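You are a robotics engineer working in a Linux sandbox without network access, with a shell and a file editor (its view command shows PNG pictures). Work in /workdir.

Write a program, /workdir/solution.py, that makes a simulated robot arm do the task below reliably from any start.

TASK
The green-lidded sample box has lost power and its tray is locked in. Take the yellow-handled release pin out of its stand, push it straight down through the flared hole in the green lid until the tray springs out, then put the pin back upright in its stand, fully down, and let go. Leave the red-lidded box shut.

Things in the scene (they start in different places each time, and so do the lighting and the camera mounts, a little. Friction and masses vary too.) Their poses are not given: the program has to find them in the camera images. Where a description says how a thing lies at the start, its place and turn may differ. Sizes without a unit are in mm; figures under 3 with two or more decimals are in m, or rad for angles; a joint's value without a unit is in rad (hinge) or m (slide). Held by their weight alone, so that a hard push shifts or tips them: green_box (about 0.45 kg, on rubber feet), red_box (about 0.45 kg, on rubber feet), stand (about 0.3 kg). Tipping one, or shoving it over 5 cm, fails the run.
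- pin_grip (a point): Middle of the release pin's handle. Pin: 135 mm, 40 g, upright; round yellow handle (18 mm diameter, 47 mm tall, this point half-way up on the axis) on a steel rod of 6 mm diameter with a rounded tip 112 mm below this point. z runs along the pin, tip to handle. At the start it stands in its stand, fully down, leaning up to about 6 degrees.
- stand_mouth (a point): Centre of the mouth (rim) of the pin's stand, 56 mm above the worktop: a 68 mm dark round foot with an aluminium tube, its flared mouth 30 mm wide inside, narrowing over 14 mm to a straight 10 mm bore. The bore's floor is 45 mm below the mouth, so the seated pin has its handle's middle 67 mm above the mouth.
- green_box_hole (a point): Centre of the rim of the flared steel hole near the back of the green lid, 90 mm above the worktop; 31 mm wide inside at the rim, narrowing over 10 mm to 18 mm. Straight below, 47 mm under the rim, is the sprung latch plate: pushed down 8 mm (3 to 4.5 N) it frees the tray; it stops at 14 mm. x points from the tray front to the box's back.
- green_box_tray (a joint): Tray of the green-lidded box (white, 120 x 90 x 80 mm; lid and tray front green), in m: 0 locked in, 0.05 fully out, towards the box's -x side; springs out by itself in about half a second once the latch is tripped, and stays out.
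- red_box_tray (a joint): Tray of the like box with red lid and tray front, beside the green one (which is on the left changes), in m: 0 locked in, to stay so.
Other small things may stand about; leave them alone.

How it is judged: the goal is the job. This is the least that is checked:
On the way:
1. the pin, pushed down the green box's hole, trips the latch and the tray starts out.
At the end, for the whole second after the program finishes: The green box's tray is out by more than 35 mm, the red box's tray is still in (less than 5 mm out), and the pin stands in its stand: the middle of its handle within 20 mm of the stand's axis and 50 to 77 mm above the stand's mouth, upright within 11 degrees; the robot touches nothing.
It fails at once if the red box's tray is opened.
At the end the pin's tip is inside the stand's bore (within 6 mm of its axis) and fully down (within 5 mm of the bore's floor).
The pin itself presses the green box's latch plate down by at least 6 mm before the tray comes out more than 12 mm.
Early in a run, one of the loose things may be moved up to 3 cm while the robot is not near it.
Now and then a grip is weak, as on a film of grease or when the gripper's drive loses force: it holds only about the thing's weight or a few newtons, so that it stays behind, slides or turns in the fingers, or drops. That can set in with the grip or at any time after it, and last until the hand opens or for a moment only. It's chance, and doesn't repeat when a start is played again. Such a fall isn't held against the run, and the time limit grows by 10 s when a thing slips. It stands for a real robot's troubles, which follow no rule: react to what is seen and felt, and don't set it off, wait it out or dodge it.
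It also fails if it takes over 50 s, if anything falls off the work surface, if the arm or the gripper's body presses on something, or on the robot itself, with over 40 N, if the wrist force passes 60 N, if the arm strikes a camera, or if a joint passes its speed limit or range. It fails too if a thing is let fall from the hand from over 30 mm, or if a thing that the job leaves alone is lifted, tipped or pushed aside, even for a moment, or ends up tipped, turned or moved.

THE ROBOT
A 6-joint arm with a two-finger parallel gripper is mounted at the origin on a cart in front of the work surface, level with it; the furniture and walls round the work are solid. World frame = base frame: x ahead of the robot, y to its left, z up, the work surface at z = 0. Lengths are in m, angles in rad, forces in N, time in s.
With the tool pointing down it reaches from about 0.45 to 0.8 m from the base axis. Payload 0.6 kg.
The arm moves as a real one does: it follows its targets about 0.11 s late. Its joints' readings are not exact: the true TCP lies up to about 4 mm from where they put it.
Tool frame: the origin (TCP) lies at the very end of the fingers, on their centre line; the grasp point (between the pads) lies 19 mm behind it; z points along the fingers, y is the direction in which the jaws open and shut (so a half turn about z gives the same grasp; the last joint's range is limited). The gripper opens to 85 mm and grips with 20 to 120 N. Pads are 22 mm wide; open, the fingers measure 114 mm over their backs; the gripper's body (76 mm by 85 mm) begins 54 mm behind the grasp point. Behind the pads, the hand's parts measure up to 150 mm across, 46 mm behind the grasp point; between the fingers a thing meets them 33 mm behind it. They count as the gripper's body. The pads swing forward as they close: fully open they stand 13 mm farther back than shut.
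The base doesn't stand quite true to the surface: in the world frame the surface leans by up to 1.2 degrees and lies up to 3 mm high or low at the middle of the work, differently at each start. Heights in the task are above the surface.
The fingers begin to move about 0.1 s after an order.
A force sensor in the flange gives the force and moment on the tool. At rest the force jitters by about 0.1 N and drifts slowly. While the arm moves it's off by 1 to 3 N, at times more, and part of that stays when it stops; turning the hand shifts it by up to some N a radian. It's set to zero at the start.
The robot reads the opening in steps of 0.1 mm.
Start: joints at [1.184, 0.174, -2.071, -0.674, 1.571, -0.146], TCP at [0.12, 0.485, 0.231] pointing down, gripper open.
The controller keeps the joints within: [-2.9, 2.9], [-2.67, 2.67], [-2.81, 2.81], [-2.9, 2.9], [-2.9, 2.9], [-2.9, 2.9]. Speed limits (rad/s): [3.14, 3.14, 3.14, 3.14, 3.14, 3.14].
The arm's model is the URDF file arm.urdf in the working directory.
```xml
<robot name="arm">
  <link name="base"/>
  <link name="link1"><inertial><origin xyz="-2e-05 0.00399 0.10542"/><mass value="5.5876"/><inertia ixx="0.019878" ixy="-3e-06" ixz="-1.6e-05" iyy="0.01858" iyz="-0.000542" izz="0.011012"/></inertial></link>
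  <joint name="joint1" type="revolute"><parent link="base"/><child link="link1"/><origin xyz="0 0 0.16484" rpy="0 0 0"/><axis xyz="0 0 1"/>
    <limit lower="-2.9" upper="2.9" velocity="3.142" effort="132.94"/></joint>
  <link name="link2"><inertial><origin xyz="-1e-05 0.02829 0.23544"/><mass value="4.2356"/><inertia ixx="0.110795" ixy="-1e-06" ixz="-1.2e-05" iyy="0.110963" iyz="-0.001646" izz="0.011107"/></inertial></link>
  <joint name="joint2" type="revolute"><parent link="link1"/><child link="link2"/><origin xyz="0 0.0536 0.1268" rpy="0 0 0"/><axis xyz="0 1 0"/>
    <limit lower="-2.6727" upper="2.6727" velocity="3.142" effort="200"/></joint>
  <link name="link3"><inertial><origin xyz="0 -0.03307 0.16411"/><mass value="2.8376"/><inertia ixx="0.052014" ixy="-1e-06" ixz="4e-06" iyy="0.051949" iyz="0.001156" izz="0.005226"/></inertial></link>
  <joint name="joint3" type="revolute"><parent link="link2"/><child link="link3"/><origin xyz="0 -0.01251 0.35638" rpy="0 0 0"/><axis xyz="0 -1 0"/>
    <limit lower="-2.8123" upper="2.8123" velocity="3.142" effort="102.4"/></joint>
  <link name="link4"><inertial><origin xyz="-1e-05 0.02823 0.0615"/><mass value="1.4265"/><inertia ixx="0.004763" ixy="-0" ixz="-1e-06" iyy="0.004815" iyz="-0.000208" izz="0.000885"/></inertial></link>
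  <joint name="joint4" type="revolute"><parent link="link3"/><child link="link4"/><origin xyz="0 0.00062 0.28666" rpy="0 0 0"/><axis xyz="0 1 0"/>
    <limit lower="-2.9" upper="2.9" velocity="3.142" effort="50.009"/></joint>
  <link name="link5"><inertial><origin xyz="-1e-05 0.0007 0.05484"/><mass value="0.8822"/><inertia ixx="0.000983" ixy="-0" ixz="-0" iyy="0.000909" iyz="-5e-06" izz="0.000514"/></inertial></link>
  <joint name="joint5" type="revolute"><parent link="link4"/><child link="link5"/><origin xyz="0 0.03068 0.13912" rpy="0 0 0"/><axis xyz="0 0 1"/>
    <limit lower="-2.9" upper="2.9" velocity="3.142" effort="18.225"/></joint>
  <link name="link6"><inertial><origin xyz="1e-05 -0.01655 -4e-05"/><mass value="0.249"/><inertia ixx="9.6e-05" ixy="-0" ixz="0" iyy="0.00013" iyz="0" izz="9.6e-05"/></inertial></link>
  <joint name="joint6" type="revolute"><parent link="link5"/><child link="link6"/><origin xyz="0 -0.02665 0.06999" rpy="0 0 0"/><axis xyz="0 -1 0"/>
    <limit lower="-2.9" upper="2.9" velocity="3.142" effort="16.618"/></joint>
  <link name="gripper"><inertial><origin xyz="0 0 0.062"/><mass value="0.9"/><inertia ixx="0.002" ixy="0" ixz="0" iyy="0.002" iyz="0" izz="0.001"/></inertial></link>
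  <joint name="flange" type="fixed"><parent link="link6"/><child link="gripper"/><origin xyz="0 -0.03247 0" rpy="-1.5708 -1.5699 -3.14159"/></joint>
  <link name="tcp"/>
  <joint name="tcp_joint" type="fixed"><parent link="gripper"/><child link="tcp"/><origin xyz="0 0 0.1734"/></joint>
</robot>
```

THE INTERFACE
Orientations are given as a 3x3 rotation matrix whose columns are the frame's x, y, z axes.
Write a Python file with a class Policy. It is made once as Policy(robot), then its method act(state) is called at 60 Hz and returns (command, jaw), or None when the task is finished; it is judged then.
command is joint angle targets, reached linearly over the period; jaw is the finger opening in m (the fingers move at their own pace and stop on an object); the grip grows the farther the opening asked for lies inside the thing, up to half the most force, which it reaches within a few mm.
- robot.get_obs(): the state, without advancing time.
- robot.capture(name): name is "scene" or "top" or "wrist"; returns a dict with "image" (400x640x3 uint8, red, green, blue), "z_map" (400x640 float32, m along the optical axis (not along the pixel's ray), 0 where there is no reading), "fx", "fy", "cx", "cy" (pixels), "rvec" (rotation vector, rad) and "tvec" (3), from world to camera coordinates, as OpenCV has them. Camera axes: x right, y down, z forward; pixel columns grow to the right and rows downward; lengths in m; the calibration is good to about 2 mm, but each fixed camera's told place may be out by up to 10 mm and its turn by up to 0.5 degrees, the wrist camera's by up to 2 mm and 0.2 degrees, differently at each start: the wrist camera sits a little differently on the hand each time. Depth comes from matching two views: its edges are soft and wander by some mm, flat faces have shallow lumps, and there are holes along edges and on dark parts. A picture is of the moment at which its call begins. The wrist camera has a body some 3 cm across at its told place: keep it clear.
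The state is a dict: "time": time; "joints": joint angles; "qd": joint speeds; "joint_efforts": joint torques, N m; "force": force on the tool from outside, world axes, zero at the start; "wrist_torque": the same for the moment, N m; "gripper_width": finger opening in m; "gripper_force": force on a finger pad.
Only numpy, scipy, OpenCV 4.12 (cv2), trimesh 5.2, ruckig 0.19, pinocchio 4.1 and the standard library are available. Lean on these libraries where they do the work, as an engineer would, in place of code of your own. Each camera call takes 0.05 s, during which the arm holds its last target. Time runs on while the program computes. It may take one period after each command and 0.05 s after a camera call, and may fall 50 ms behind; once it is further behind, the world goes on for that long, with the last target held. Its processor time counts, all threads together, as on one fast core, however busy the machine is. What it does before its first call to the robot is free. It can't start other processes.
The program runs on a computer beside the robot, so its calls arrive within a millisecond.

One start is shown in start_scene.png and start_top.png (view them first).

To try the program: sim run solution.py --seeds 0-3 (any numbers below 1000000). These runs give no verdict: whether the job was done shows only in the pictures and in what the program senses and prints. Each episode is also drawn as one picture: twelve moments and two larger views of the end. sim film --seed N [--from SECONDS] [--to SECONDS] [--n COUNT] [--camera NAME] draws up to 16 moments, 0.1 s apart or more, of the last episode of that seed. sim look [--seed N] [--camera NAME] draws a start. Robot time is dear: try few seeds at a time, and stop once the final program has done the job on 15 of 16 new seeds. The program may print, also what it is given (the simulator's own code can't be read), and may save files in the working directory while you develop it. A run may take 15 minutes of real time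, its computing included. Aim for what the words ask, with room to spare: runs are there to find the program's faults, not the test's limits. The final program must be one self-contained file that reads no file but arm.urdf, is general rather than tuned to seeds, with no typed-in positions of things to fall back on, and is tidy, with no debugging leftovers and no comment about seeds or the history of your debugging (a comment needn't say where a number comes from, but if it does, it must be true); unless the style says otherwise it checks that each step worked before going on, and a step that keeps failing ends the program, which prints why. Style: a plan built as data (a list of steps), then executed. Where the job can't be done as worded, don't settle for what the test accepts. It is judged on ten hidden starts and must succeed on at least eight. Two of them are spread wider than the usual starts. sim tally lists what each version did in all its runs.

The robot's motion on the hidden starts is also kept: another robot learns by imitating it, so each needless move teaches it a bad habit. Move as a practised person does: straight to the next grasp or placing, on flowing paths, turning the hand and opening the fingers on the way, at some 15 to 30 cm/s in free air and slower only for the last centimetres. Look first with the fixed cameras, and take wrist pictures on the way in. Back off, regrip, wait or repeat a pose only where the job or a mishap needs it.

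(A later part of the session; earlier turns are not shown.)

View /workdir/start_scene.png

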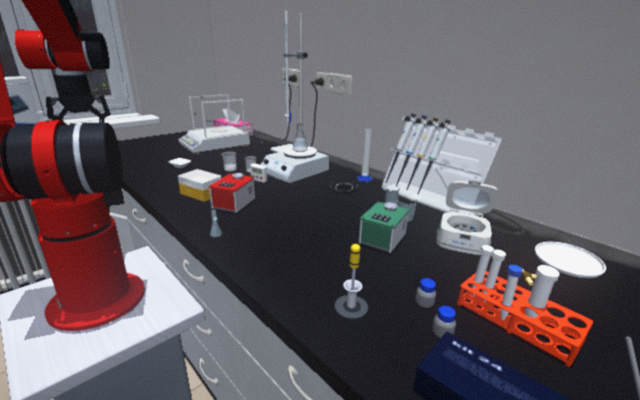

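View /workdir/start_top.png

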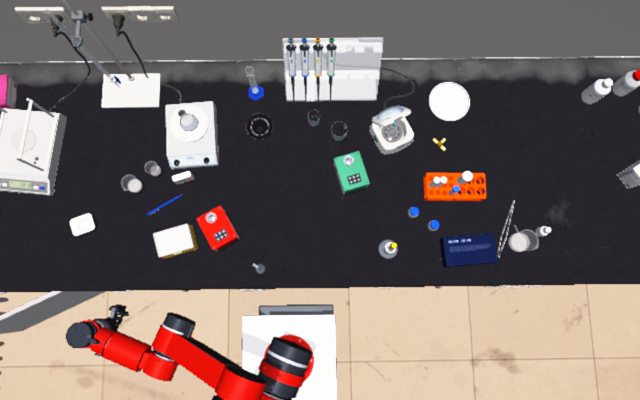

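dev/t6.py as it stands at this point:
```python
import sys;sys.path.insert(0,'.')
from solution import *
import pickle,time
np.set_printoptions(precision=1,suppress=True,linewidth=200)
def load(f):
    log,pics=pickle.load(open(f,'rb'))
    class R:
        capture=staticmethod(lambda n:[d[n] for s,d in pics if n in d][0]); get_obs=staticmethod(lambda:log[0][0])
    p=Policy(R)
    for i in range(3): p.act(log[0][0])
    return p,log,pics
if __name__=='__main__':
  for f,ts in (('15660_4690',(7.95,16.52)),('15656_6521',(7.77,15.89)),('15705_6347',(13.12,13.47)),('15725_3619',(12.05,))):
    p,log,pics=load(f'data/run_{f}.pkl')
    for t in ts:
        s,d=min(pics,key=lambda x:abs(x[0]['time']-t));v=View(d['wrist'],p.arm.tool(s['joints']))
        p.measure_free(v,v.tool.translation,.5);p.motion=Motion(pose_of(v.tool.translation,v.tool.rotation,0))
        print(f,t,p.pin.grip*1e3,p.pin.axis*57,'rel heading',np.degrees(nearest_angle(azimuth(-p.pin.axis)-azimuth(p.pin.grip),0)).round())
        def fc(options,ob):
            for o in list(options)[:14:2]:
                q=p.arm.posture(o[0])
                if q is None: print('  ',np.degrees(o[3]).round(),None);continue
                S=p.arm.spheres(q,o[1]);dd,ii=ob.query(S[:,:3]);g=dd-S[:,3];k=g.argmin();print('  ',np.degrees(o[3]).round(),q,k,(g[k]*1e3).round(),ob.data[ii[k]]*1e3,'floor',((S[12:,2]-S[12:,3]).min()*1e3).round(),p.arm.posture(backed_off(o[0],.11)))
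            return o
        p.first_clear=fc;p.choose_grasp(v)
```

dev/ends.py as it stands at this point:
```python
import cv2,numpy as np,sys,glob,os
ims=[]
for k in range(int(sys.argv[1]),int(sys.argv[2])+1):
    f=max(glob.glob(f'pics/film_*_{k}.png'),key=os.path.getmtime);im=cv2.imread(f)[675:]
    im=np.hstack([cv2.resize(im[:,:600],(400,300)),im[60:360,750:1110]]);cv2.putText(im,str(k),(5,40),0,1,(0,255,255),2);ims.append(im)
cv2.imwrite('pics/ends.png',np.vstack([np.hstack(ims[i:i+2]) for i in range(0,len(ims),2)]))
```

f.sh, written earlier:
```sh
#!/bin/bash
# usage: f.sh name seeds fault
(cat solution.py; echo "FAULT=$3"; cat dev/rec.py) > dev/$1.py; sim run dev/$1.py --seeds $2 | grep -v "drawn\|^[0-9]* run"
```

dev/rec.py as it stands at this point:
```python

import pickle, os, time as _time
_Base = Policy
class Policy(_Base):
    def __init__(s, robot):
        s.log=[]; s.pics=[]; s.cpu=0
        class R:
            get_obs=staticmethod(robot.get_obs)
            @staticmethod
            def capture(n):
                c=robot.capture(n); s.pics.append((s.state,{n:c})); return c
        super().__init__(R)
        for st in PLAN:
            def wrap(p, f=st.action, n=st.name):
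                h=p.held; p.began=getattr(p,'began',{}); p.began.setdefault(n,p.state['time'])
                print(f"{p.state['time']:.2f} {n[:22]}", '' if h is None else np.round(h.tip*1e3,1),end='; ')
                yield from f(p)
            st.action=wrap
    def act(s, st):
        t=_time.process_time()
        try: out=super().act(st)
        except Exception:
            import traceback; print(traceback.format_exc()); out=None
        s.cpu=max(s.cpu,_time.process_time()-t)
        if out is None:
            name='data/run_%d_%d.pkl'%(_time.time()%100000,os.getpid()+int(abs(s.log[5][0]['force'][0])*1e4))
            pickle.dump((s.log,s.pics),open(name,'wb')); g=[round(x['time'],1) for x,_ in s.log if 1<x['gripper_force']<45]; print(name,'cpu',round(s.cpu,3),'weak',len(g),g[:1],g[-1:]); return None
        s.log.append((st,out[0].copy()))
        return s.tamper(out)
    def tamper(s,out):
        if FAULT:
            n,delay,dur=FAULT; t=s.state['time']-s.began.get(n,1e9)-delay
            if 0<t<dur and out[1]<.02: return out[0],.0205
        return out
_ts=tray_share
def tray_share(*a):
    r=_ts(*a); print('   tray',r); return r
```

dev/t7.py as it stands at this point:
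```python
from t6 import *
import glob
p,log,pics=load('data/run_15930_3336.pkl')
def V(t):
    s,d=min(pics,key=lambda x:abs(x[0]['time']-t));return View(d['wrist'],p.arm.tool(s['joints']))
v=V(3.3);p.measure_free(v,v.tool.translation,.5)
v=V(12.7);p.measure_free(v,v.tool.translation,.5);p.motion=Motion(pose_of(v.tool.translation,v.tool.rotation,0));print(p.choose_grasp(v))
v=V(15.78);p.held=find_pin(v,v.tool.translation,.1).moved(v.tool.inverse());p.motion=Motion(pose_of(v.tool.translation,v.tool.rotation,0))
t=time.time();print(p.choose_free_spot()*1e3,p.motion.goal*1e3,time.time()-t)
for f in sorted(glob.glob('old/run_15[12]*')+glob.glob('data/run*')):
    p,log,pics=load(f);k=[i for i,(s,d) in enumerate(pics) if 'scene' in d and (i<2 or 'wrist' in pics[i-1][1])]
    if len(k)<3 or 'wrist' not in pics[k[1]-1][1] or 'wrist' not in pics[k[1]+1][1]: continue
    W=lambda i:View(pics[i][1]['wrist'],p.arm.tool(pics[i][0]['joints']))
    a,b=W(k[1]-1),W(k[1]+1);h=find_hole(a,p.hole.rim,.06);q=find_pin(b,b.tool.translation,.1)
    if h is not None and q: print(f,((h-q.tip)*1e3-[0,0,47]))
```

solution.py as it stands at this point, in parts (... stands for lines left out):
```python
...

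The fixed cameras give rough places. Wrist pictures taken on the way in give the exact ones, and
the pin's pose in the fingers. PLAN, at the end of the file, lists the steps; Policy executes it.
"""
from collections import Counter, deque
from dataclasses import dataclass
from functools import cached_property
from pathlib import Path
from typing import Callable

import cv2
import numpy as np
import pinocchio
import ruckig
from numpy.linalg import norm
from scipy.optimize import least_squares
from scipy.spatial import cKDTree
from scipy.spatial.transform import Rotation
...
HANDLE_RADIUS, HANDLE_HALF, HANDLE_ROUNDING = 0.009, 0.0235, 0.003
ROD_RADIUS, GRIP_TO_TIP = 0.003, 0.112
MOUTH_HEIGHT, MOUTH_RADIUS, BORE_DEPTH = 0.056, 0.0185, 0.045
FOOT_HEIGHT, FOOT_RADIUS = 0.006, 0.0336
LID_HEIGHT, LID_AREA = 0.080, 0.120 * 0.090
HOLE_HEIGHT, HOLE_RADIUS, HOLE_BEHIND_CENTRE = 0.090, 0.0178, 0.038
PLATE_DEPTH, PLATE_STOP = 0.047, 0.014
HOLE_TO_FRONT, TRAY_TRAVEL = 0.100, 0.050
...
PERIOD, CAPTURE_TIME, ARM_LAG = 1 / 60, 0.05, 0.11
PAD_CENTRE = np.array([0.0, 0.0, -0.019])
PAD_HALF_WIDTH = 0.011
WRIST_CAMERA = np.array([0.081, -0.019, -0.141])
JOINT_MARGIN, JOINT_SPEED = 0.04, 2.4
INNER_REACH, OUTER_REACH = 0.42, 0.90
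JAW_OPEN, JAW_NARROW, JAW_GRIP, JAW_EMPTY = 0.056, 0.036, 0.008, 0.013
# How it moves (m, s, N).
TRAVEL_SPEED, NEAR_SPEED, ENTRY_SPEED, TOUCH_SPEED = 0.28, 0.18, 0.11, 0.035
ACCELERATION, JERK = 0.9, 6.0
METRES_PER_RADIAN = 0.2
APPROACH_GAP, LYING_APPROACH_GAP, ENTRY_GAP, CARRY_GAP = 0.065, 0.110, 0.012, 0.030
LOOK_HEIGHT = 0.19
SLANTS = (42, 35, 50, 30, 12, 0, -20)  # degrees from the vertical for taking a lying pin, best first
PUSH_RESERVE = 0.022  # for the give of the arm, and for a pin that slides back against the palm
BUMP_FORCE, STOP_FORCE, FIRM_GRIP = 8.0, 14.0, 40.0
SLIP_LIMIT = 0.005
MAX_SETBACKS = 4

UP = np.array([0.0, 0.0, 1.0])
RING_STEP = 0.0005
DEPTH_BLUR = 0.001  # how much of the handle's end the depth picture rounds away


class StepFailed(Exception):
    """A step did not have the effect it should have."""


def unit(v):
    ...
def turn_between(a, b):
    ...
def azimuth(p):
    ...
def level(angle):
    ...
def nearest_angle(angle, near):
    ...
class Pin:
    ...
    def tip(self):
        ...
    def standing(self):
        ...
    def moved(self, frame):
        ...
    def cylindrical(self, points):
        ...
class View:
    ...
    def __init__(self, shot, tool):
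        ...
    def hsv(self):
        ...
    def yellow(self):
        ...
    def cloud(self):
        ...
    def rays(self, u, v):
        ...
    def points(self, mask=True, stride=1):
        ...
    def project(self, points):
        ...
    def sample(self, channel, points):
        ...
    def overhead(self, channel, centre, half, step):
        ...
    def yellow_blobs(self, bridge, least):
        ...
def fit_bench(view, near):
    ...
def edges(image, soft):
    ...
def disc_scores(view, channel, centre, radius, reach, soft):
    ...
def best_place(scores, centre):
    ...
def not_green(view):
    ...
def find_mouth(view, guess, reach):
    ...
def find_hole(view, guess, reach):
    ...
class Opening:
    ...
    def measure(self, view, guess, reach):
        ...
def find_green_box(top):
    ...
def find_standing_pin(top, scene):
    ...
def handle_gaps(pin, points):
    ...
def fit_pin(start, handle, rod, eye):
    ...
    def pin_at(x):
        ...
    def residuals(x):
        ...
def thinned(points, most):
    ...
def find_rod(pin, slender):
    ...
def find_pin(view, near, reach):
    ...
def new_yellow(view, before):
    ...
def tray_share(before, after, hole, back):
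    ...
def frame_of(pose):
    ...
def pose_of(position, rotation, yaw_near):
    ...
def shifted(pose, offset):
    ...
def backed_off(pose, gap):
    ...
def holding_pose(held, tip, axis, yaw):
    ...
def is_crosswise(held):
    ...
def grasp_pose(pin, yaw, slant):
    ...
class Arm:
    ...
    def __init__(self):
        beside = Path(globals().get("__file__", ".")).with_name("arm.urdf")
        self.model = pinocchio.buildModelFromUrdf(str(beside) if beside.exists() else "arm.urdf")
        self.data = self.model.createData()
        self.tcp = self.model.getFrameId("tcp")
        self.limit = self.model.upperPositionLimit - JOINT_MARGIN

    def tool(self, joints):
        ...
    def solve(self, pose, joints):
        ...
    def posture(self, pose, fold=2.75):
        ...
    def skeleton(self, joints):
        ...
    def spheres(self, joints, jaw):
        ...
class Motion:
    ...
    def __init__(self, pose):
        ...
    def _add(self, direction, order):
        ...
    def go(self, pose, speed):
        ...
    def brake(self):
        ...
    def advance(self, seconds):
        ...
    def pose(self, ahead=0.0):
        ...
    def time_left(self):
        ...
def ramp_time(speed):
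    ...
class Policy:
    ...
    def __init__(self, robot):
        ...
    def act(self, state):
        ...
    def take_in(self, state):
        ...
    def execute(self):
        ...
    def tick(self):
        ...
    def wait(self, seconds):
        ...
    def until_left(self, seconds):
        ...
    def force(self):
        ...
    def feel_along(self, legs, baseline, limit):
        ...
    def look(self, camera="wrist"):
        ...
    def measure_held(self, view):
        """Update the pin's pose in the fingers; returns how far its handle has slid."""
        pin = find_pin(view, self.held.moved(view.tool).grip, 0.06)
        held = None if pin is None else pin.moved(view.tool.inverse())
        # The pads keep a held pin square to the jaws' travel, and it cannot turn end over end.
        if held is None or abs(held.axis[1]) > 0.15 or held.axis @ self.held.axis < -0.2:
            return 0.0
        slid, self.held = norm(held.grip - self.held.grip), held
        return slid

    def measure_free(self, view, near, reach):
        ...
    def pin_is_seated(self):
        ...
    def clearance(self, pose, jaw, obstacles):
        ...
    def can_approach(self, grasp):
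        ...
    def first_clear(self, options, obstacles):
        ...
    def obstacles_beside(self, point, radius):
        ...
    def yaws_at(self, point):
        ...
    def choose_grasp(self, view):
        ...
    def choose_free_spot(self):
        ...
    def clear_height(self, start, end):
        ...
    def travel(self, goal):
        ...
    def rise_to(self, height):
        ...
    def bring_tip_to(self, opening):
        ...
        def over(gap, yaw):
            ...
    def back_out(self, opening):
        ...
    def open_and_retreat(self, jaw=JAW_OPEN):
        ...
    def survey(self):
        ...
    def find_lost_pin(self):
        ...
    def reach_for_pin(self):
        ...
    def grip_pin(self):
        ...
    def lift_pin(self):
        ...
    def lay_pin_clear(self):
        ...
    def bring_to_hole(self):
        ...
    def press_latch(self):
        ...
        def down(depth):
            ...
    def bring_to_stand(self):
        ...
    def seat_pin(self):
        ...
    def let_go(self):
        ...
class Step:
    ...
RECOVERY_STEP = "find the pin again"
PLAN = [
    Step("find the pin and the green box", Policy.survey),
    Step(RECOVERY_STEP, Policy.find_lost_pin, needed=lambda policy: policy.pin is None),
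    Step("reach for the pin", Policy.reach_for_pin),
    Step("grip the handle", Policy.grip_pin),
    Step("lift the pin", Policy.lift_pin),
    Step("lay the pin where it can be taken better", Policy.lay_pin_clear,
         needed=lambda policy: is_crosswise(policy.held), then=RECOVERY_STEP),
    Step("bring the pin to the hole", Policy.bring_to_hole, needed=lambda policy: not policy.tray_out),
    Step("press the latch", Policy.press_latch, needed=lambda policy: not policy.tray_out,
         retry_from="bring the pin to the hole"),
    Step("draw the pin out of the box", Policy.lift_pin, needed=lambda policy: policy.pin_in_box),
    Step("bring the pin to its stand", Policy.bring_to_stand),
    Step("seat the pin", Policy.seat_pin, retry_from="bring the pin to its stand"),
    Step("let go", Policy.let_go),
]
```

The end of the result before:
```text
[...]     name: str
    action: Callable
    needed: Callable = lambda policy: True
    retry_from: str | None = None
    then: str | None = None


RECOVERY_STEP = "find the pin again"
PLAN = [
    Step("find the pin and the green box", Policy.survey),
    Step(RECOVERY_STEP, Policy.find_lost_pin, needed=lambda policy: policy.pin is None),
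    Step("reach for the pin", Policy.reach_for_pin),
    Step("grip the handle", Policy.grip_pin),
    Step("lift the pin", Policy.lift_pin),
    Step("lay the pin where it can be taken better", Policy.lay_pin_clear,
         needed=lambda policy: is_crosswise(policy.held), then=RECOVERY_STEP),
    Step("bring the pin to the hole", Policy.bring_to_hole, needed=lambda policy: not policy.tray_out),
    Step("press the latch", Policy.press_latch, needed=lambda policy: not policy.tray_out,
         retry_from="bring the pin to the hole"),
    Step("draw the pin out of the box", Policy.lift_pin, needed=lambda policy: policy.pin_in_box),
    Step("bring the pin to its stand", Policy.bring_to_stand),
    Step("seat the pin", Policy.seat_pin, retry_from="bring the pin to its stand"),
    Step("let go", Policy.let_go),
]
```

```bash
cd /workdir; python - <<'E'
s=open('solution.py').read()
def rep(a,b):
    global s
    assert a in s,a
    s=s.replace(a,b)
rep('''        beside = Path(globals().get("__file__", ".")).with_name("arm.urdf")
        self.model = pinocchio.buildModelFromUrdf(str(beside) if beside.exists() else "arm.urdf")
''','''        self.model = pinocchio.buildModelFromUrdf("arm.urdf")
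''')
rep("from pathlib import Path\n","")
rep("RING_STEP = 0.0005\n","DISC_STEP = 0.0005  # pixel size of the overhead pictures in which rims are sought\n")
s=s.replace("RING_STEP","DISC_STEP")
rep("""        if held is None or abs""","""        if held is None or abs""")
open('solution.py','w').write(s)
r=open('dev/rec.py').read()
r=r.replace("n,delay,dur=FAULT;","n,delay,dur,*w=FAULT;").replace("            if 0<t<dur and out[1]<.02: return out[0],.0205\n","""            if w and t>0:
                s.w0=getattr(s,'w0',s.state['gripper_width']); s.over=getattr(s,'over',False) or out[1]>.02
                if t<dur and not s.over: return out[0],s.w0+w[0]
            elif 0<t<dur and out[1]<.02: return out[0],.0205
""")
open('dev/rec.py','w').write(r)
E
cat > dev/t8.py <<'E'
from t6 import *
import glob,solution
bp=solution.best_place;last=[0]
def spy(*a):
    r=bp(*a);last[0]=r[1];return r
solution.best_place=spy;H=[];M=[]
for f in sorted(glob.glob('old/run_15[12]*')+glob.glob('old/run_158[89]*')+glob.glob('old/run_159*')+glob.glob('data/run*')):
    p,log,pics=load(f);h=[];m=[]
    for s,d in pics:
        if 'wrist' in d:
            v=View(d['wrist'],p.arm.tool(s['joints']))
            for o,l in((p.hole,h),(p.mouth,m)):
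                if norm((v.tool.translation-o.rim)[:2])<.13 and v.tool.translation[2]>.17:
                    r0=o.rim;o.measure(v,o.rim,.06);l.append(f'{last[0]:.2f}/{norm(o.rim-r0)*1e3:.0f}')
    print('H',*h,' M',*m)
E
python dev/t8.py; mv data/run_* old/
dev/f.sh fe 13 "('press the latch',.1,99,.0003)"; dev/f.sh ff 14 "('lift the pin',0.02,.3,.0008)"; python - <<'E'
import pickle,glob
for f in sorted(glob.glob('/workdir/data/run_*')):
    log,_=pickle.load(open(f,'rb'));print([(round(s['time'],1),round(s['gripper_force'],1)) for s,q in log[300:720:15]])
E
```

```text
H 0.94/30 0.86/1  M 0.87/7 0.86/1 0.73/2 0.92/1
H 0.93/29 0.83/1 0.92/1  M 0.79/7 0.83/0 0.89/1 0.88/0 0.93/1
H 0.95/17 0.85/1  M 0.77/10 0.80/1 0.82/1 0.88/1 0.83/1
H 0.93/25 0.93/1  M 0.76/11 0.80/1 0.87/2 0.92/1 0.89/0
H 0.94/21 0.94/1  M 0.81/12 0.87/1 0.89/1 0.94/1 0.85/0
H 0.94/22 0.93/1 0.86/1 0.94/1  M 0.83/8 0.81/1 0.88/2 0.89/0 0.89/1 0.72/0
H 0.86/18 0.94/1  M 0.79/11 0.83/1 0.89/2 0.94/1 0.84/1
H 0.91/25 0.91/1  M 0.76/11 0.79/1 0.06/0 0.21/0 0.61/2
H 0.87/22 0.87/1  M 0.80/12 0.88/1 0.03/0 0.25/0 0.67/2
H 0.93/16 0.93/1 0.22/0 0.23/0 0.23/0 0.25/0  M 0.88/6 0.86/0 0.70/1 0.72/1 0.89/0 0.89/0 0.89/0 0.89/0 0.89/0 0.89/0 0.89/0
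H 0.85/18 0.93/1  M 0.78/11 0.83/1 0.72/3 0.42/2
seed 13: ran (14.3 s)
  peaks (forces smoothed over 0.04 s; joint_speed as a share of its limit): {'wrist_N': 19.73, 'joint_speed': 0.33}
  printed:
    0.00 find the pin and the g ; 0.13 reach for the pin ; 4.80 grip the handle ; 5.18 lift the pin [-0.3 -0.  93.4]; 5.62 bring the pin to the h [-0.1  1.2 93.3]; 7.28 press the latch [-0.7  1.6 93.3];    tray 0.9389312977099237
    8.90 draw the pin out of th [-2.   1.6 93.1]; 9.33 bring the pin to its s [-0.3  1.4 93.2]; 10.87 seat the pin [-1.4  1.7 93.1]; 11.93 let go [-1.4  1.7 93.1]; Done after 13.0 s: the tray is out and the pin is in its stand.
    data/run_16220_6597.pkl cpu 0.049 weak 256 [5.2] [12.0]
seed 14: ran (13.65 s)
  peaks (forces smoothed over 0.04 s; joint_speed as a share of its limit): {'wrist_N': 21.09, 'joint_speed': 0.32}
  printed:
    0.00 find the pin and the g ; 0.13 reach for the pin ; 4.62 grip the handle ; 5.00 lift the pin [-0.3 -0.2 93.4]; 5.43 bring the pin to the h [ 0.5  1.  93.3]; 6.80 press the latch [-0.1  1.  93.5];    tray 0.9530201342281879
    8.38 draw the pin out of th [-0.8  0.4 93.4]; 8.82 bring the pin to its s [-0.4  1.1 93.5]; 10.22 seat the pin [-0.5  0.6 93.6]; 11.28 let go [-0.5  0.6 93.6]; Done after 12.3 s: the tray is out and the pin is in its stand.
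    data/run_16252_3143.pkl cpu 0.042 weak 17 [5.0] [11.4]
[(5.2, 58.4), (5.5, 58.4), (5.8, 58.4), (6.0, 58.5), (6.2, 58.5), (6.5, 58.5), (6.8, 58.5), (7.0, 58.5), (7.4, 58.5), (7.7, 34.7), (7.9, 34.7), (8.2, 34.8), (8.4, 35.6), (8.7, 35.2), (9.0, 35.2), (9.2, 34.9), (9.6, 34.6), (9.8, 34.5), (10.1, 34.5), (10.3, 34.5), (10.6, 34.5), (10.9, 34.5), (11.2, 34.5), (11.4, 34.5), (11.7, 34.5), (11.9, 34.6), (12.2, 0.0), (12.4, 0.0)]
[(5.2, 14.6), (5.5, 58.4), (5.8, 58.4), (6.0, 58.4), (6.2, 58.4), (6.5, 58.4), (6.9, 58.4), (7.2, 58.4), (7.4, 58.4), (7.7, 58.4), (7.9, 59.4), (8.2, 58.9), (8.5, 59.2), (8.8, 58.9), (9.1, 58.5), (9.3, 58.4), (9.6, 58.4), (9.8, 58.5), (10.1, 58.5), (10.4, 58.5), (10.7, 58.5), (10.9, 58.5), (11.2, 58.5), (11.4, 1.0), (11.7, 0.0), (11.9, 0.0), (12.2, 0.0)]
```

```bash
cd /workdir; mv data/run_* old/
dev/f.sh fe 13 "('press the latch',.1,99,.00113)"; dev/f.sh ff 14 "('lift the pin',0.0,.27,.00122)"; python - <<'E'
import pickle,glob
for f in sorted(glob.glob('/workdir/data/run_*')):
    log,_=pickle.load(open(f,'rb'));print([(round(s['time'],1),round(s['gripper_force'],1)) for s,q in log[290:720:12]])
E
```

```text
seed 13: ran (18.37 s)
  peaks (forces smoothed over 0.04 s; joint_speed as a share of its limit): {'wrist_N': 19.37, 'joint_speed': 0.33}
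  printed:
    0.00 find the pin and the g ; 0.13 reach for the pin ; 4.80 grip the handle ; 5.18 lift the pin [-0.3 -0.  93.4]; 5.62 bring the pin to the h [-0.1  1.2 93.3]; 7.28 press the latch [-0.7  1.6 93.3];    tray 0.0
       tray 0.0
       tray 0.0
       tray 0.0
       tray 0.0
    10.9 s: 'press the latch' failed: the tray did not come out.
    10.90 bring the pin to the h [-1.6  1.3 67.9]; 11.15 press the latch [ 1.7  3.1 70.7];    tray 0.8837209302325582
    12.97 draw the pin out of th [-1.3  1.6 68. ]; 13.40 bring the pin to its s [ 0.5  2.6 67.1]; 14.95 seat the pin [ 0.5  2.4 64.6]; 16.02 let go [ 0.5  2.4 64.6]; Done after 17.1 s: the tray is out and the pin is in its stand.
    data/run_16303_6662.pkl cpu 0.045 weak 294 [5.2] [16.1]
seed 14: ran (13.65 s)
  peaks (forces smoothed over 0.04 s; joint_speed as a share of its limit): {'wrist_N': 22.9, 'joint_speed': 0.32}
  printed:
    0.00 find the pin and the g ; 0.13 reach for the pin ; 4.62 grip the handle ; 5.00 lift the pin [-0.3 -0.2 93.4]; 5.43 bring the pin to the h [ 2.4  0.9 93.4]; 6.80 press the latch [ 1.8  0.9 93.7];    tray 0.9455782312925171
    8.40 draw the pin out of th [ 0.9  0.5 93.5]; 8.83 bring the pin to its s [ 2.6  2.2 93.7]; 10.23 seat the pin [ 1.3  0.9 93.7]; 11.30 let go [ 1.3  0.9 93.7]; Done after 12.3 s: the tray is out and the pin is in its stand.
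    data/run_16336_3208.pkl cpu 0.048 weak 8 [5.0] [5.2]
[(5.0, 0.0), (5.2, 58.4), (5.4, 58.4), (5.7, 58.4), (5.9, 58.5), (6.1, 58.5), (6.3, 58.5), (6.5, 58.5), (6.7, 58.5), (6.9, 58.5), (7.1, 58.5), (7.4, 58.5), (7.6, 3.5), (7.8, 3.5), (8.0, 3.5), (8.2, 3.6), (8.4, 2.0), (8.6, 1.7), (8.8, 1.4), (9.0, 0.7), (9.2, 0.7), (9.5, 0.7), (9.8, 0.7), (10.1, 0.7), (10.3, 0.6), (10.5, 0.8), (10.7, 0.8), (11.0, 0.8), (11.2, 0.8), (11.4, 0.8), (11.6, 0.8), (11.8, 0.8), (12.0, 0.8), (12.2, 0.8), (12.4, 1.0), (12.6, 1.1)]
[(5.0, 58.4), (5.2, 1.0), (5.5, 58.4), (5.7, 58.4), (5.9, 58.5), (6.1, 58.4), (6.3, 58.4), (6.5, 58.5), (6.7, 58.5), (7.0, 58.5), (7.2, 58.5), (7.4, 58.5), (7.6, 58.5), (7.8, 59.4), (8.0, 59.0), (8.2, 60.0), (8.5, 59.3), (8.7, 58.9), (9.0, 58.5), (9.2, 58.5), (9.4, 58.5), (9.6, 58.5), (9.8, 58.5), (10.0, 58.5), (10.3, 58.5), (10.5, 58.5), (10.7, 58.5), (10.9, 58.5), (11.1, 58.5), (11.3, 58.5), (11.5, 0.0), (11.7, 0.0), (11.9, 0.0), (12.1, 0.0), (12.3, 0.0)]
```

```bash
cd /workdir; mv data/run_* old/; sed -i 's/^PUSH_RESERVE = 0.022 /PUSH_RESERVE = 0.033 /' solution.py
dev/f.sh fe 13 "('press the latch',.1,99,.00113)"; dev/f.sh ff 14 "('lift the pin',0.0,.33,.0016)"
```

```text
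seed 13: ran (15.15 s)
  peaks (forces smoothed over 0.04 s; joint_speed as a share of its limit): {'wrist_N': 7.65, 'joint_speed': 0.33}
  printed:
    0.00 find the pin and the g ; 0.13 reach for the pin ; 4.80 grip the handle ; 5.18 lift the pin [-0.3 -0.  93.4]; 5.62 bring the pin to the h [-0.1  1.2 93.3]; 7.28 press the latch [-0.7  1.6 93.3];    tray 0.9236641221374046
    9.75 draw the pin out of th [-0.   2.6 71.4]; 10.18 bring the pin to its s [ 3.1  2.3 67.5]; 11.72 seat the pin [ 2.8  2.4 67.3]; 12.78 let go [ 2.8  2.4 67.3]; Done after 13.8 s: the tray is out and the pin is in its stand.
    data/run_16389_6728.pkl cpu 0.052 weak 271 [5.2] [12.9]
seed 14: ran (17.85 s)
  peaks (forces smoothed over 0.04 s; joint_speed as a share of its limit): {'wrist_N': 22.98, 'joint_speed': 0.38}
  printed:
    0.00 find the pin and the g ; 0.13 reach for the pin ; 4.62 grip the handle ; 5.00 lift the pin [-0.3 -0.2 93.4]; 7.0 s: 'lift the pin' failed: the pin slid 17 mm in the fingers.
    7.10 find the pin again ; 7.38 reach for the pin ; 8.82 grip the handle ; 9.20 lift the pin [-0.4 -0.1 93.4]; 9.63 bring the pin to the h [ 2.4  1.4 93.7]; 10.98 press the latch [ 1.8  0.7 93.7];    tray 0.9733333333333334
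    12.58 draw the pin out of th [ 1.7  0.8 93.5]; 13.02 bring the pin to its s [ 2.3 -0.1 93.7]; 14.43 seat the pin [ 2.2  0.7 93.7]; 15.50 let go [ 2.2  0.7 93.7]; Done after 16.6 s: the tray is out and the pin is in its stand.
    data/run_16432_3274.pkl cpu 0.047 weak 5 [5.0] [9.2]
```

```bash
cd /workdir; md5sum solution.py; sim run solution.py --seeds 200-215 | grep -v "drawn\|printed:" | sed 's/(forces smoothed.*limit)//'; python dev/ends.py 200 207; cp pics/ends.png pics/ends1.png; python dev/ends.py 208 215; sim tally | tail -3
```

View /workdir/pics/ends1.png

View /workdir/pics/ends.png

```text
eba2898688dfb1c3f1b5d2939daff237  solution.py
seed 200: ran (16.65 s)
  peaks : {'wrist_N': 22.78, 'joint_speed': 0.3}
    Done after 15.3 s: the tray is out and the pin is in its stand.
seed 201: ran (14.8 s)
  peaks : {'wrist_N': 19.04, 'joint_speed': 0.28}
    Done after 13.5 s: the tray is out and the pin is in its stand.
seed 202: ran (15.95 s)
  peaks : {'wrist_N': 19.44, 'joint_speed': 0.29}
    Done after 14.7 s: the tray is out and the pin is in its stand.
seed 203: ran (16.35 s)
  peaks : {'wrist_N': 19.77, 'joint_speed': 0.27}
    Done after 15.1 s: the tray is out and the pin is in its stand.
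seed 204: ran (14.82 s)
  peaks : {'wrist_N': 18.92, 'joint_speed': 0.31}
    Done after 13.5 s: the tray is out and the pin is in its stand.
seed 205: ran (13.05 s)
  peaks : {'wrist_N': 20.15, 'joint_speed': 0.26}
    Done after 11.8 s: the tray is out and the pin is in its stand.
seed 206: ran (15.75 s)
  peaks : {'wrist_N': 19.54, 'joint_speed': 0.3}
    Done after 14.4 s: the tray is out and the pin is in its stand.
seed 207: ran (14.7 s)
  peaks : {'wrist_N': 18.69, 'joint_speed': 0.25}
    Done after 13.4 s: the tray is out and the pin is in its stand.
seed 208: ran (14.4 s)
  peaks : {'wrist_N': 18.25, 'joint_speed': 0.28}
    Done after 13.1 s: the tray is out and the pin is in its stand.
seed 209: ran (13.55 s)
  peaks : {'wrist_N': 18.62, 'joint_speed': 0.28}
    Done after 12.2 s: the tray is out and the pin is in its stand.
seed 210: ran (12.9 s)
  peaks : {'wrist_N': 23.67, 'joint_speed': 0.3}
    Done after 11.6 s: the tray is out and the pin is in its stand.
seed 211: ran (15.65 s)
  peaks : {'wrist_N': 19.49, 'joint_speed': 0.39}
    Done after 14.3 s: the tray is out and the pin is in its stand.
seed 212: ran (13.82 s)
  peaks : {'wrist_N': 21.12, 'joint_speed': 0.29}
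    Done after 12.5 s: the tray is out and the pin is in its stand.
seed 213: ran (13.85 s)
  peaks : {'wrist_N': 19.57, 'joint_speed': 0.25}
    Done after 12.6 s: the tray is out and the pin is in its stand.
seed 214: ran (15.1 s)
  peaks : {'wrist_N': 21.83, 'joint_speed': 0.34}
    Done after 13.8 s: the tray is out and the pin is in its stand.
seed 215: ran (15.85 s)
  peaks : {'wrist_N': 19.73, 'joint_speed': 0.32}
    Done after 14.6 s: the tray is out and the pin is in its stand.
16 run
version 19, dev/fe.py: 1 runs, on seeds 13; peak wrist force 8 N, highest fall 1 mm, largest shift of a thing to be left alone 0 mm
version 20, dev/ff.py: 1 runs, on seeds 14; peak wrist force 23 N, highest fall 0 mm, largest shift of a thing to be left alone 0 mm
version 21, solution.py as it stands: 16 runs, on seeds 200-215; peak wrist force 24 N, highest fall 0 mm, largest shift of a thing to be left alone 0 mm
```

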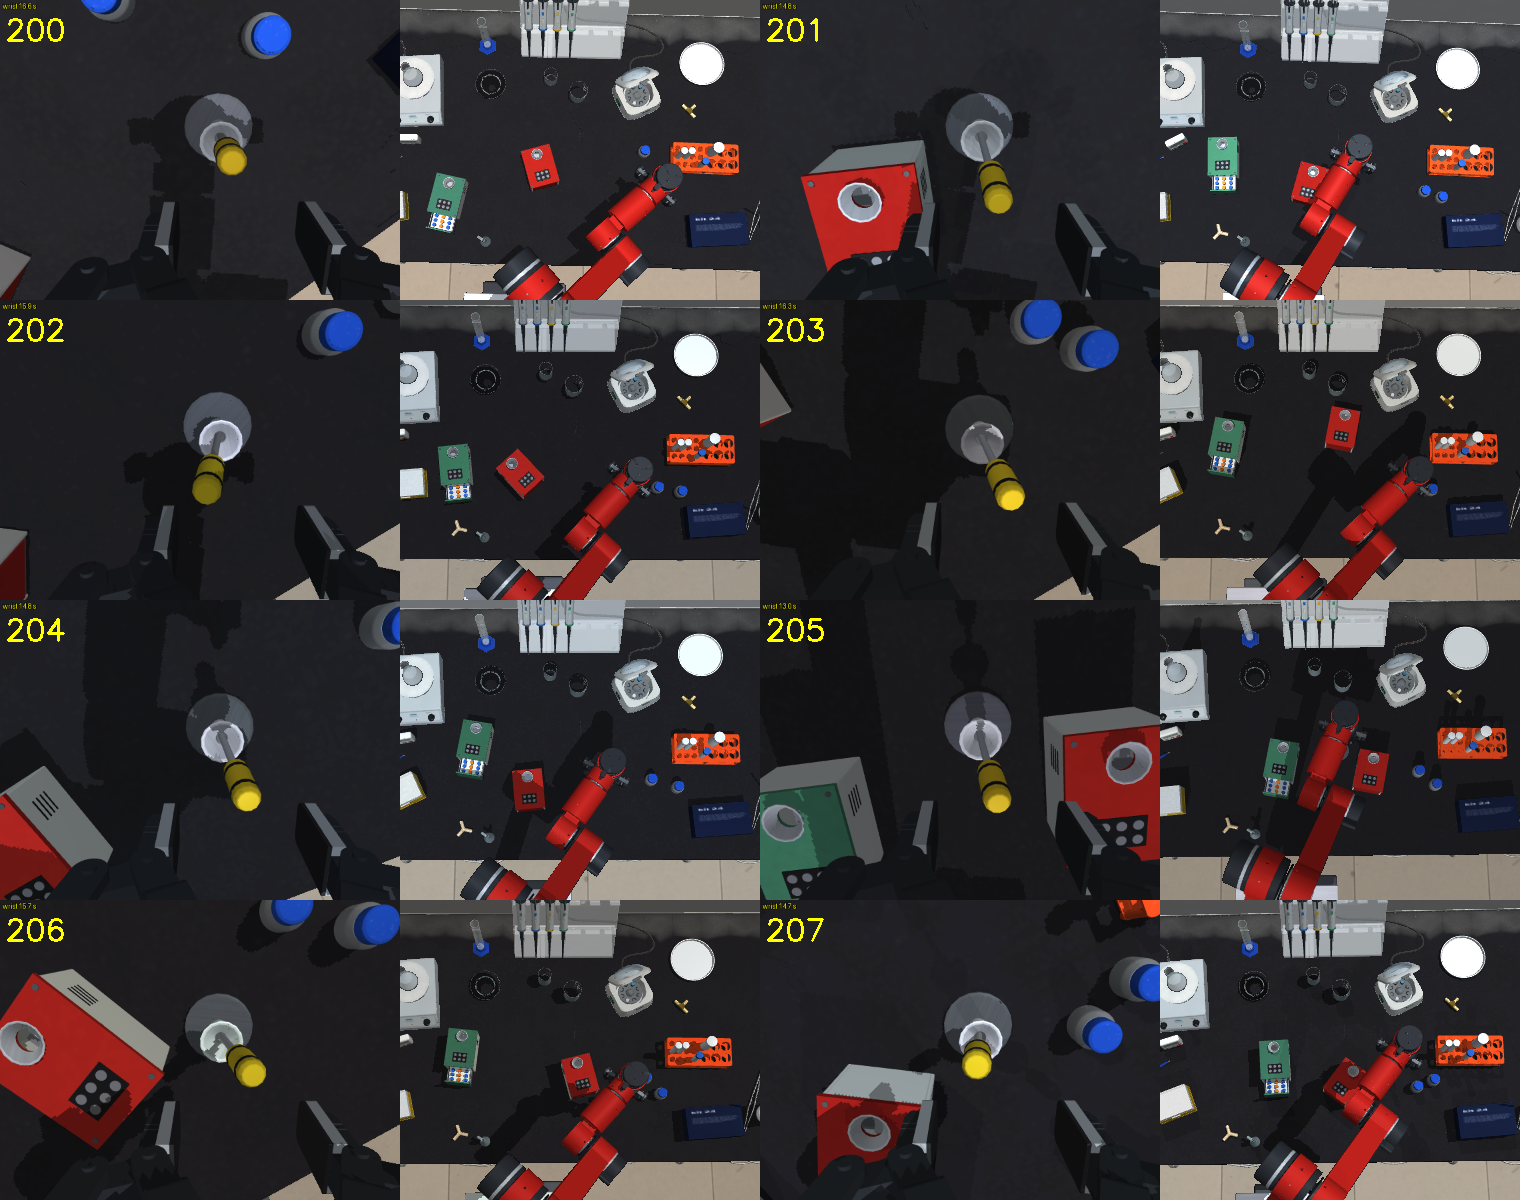

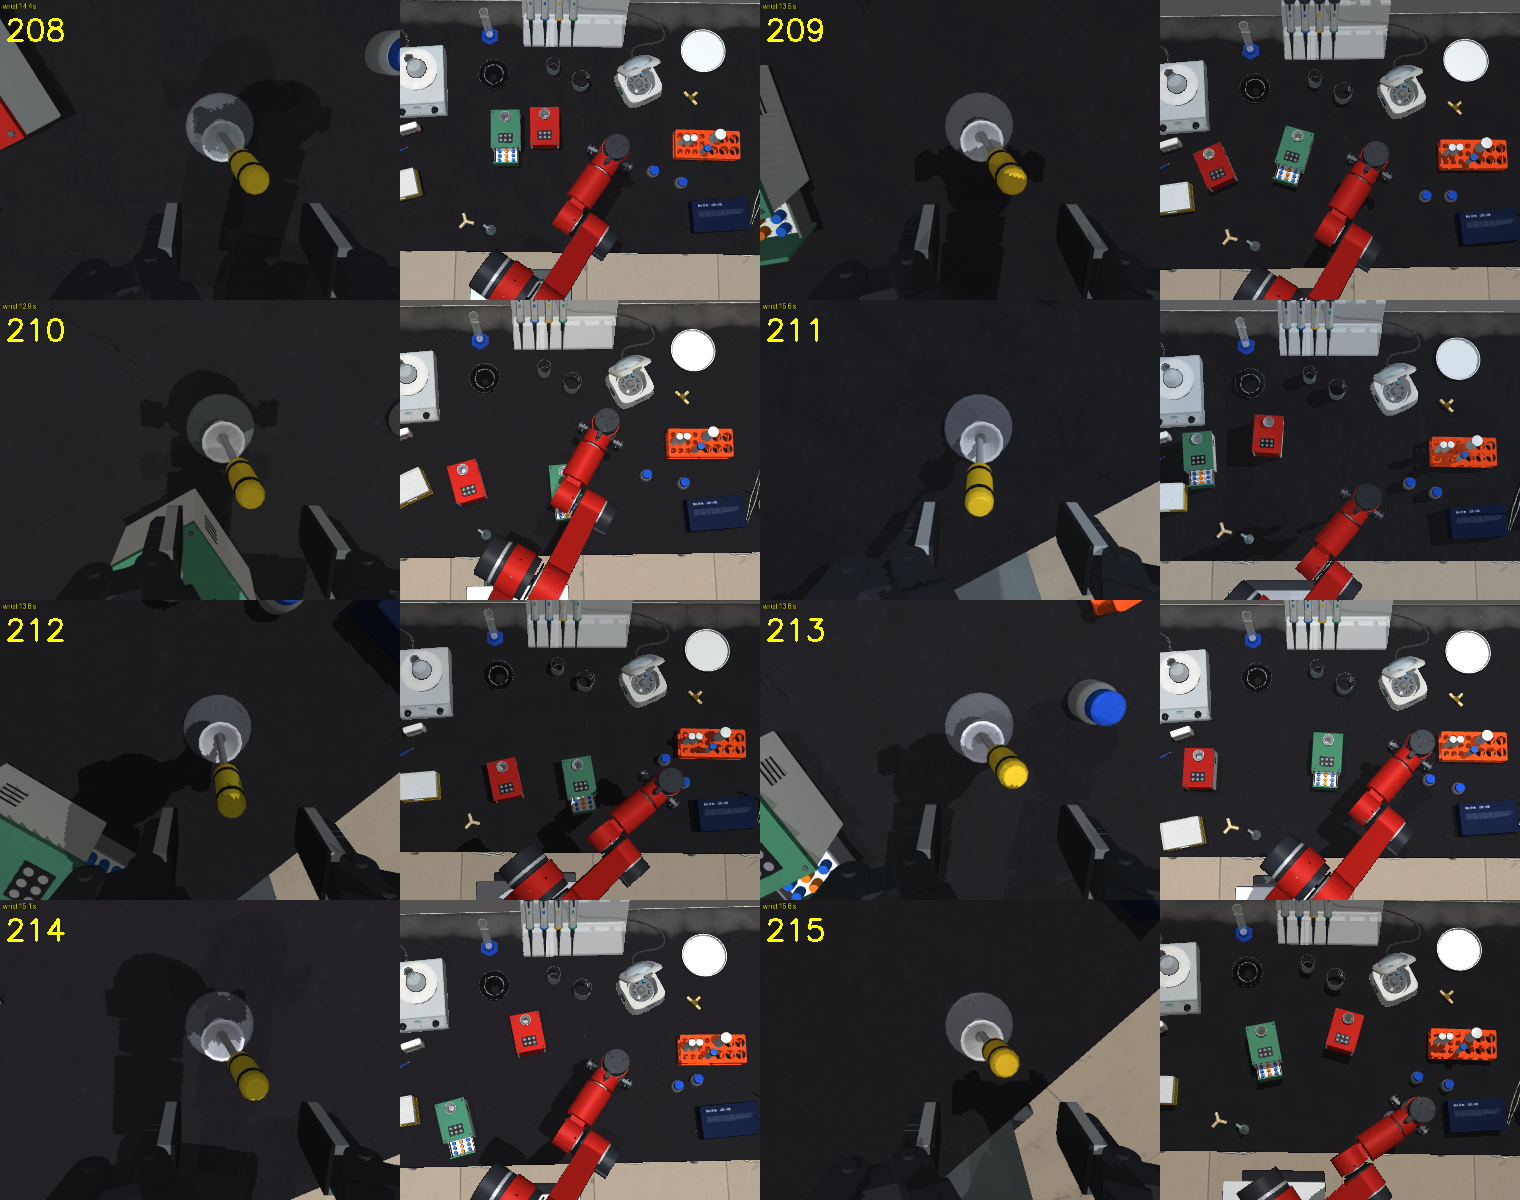

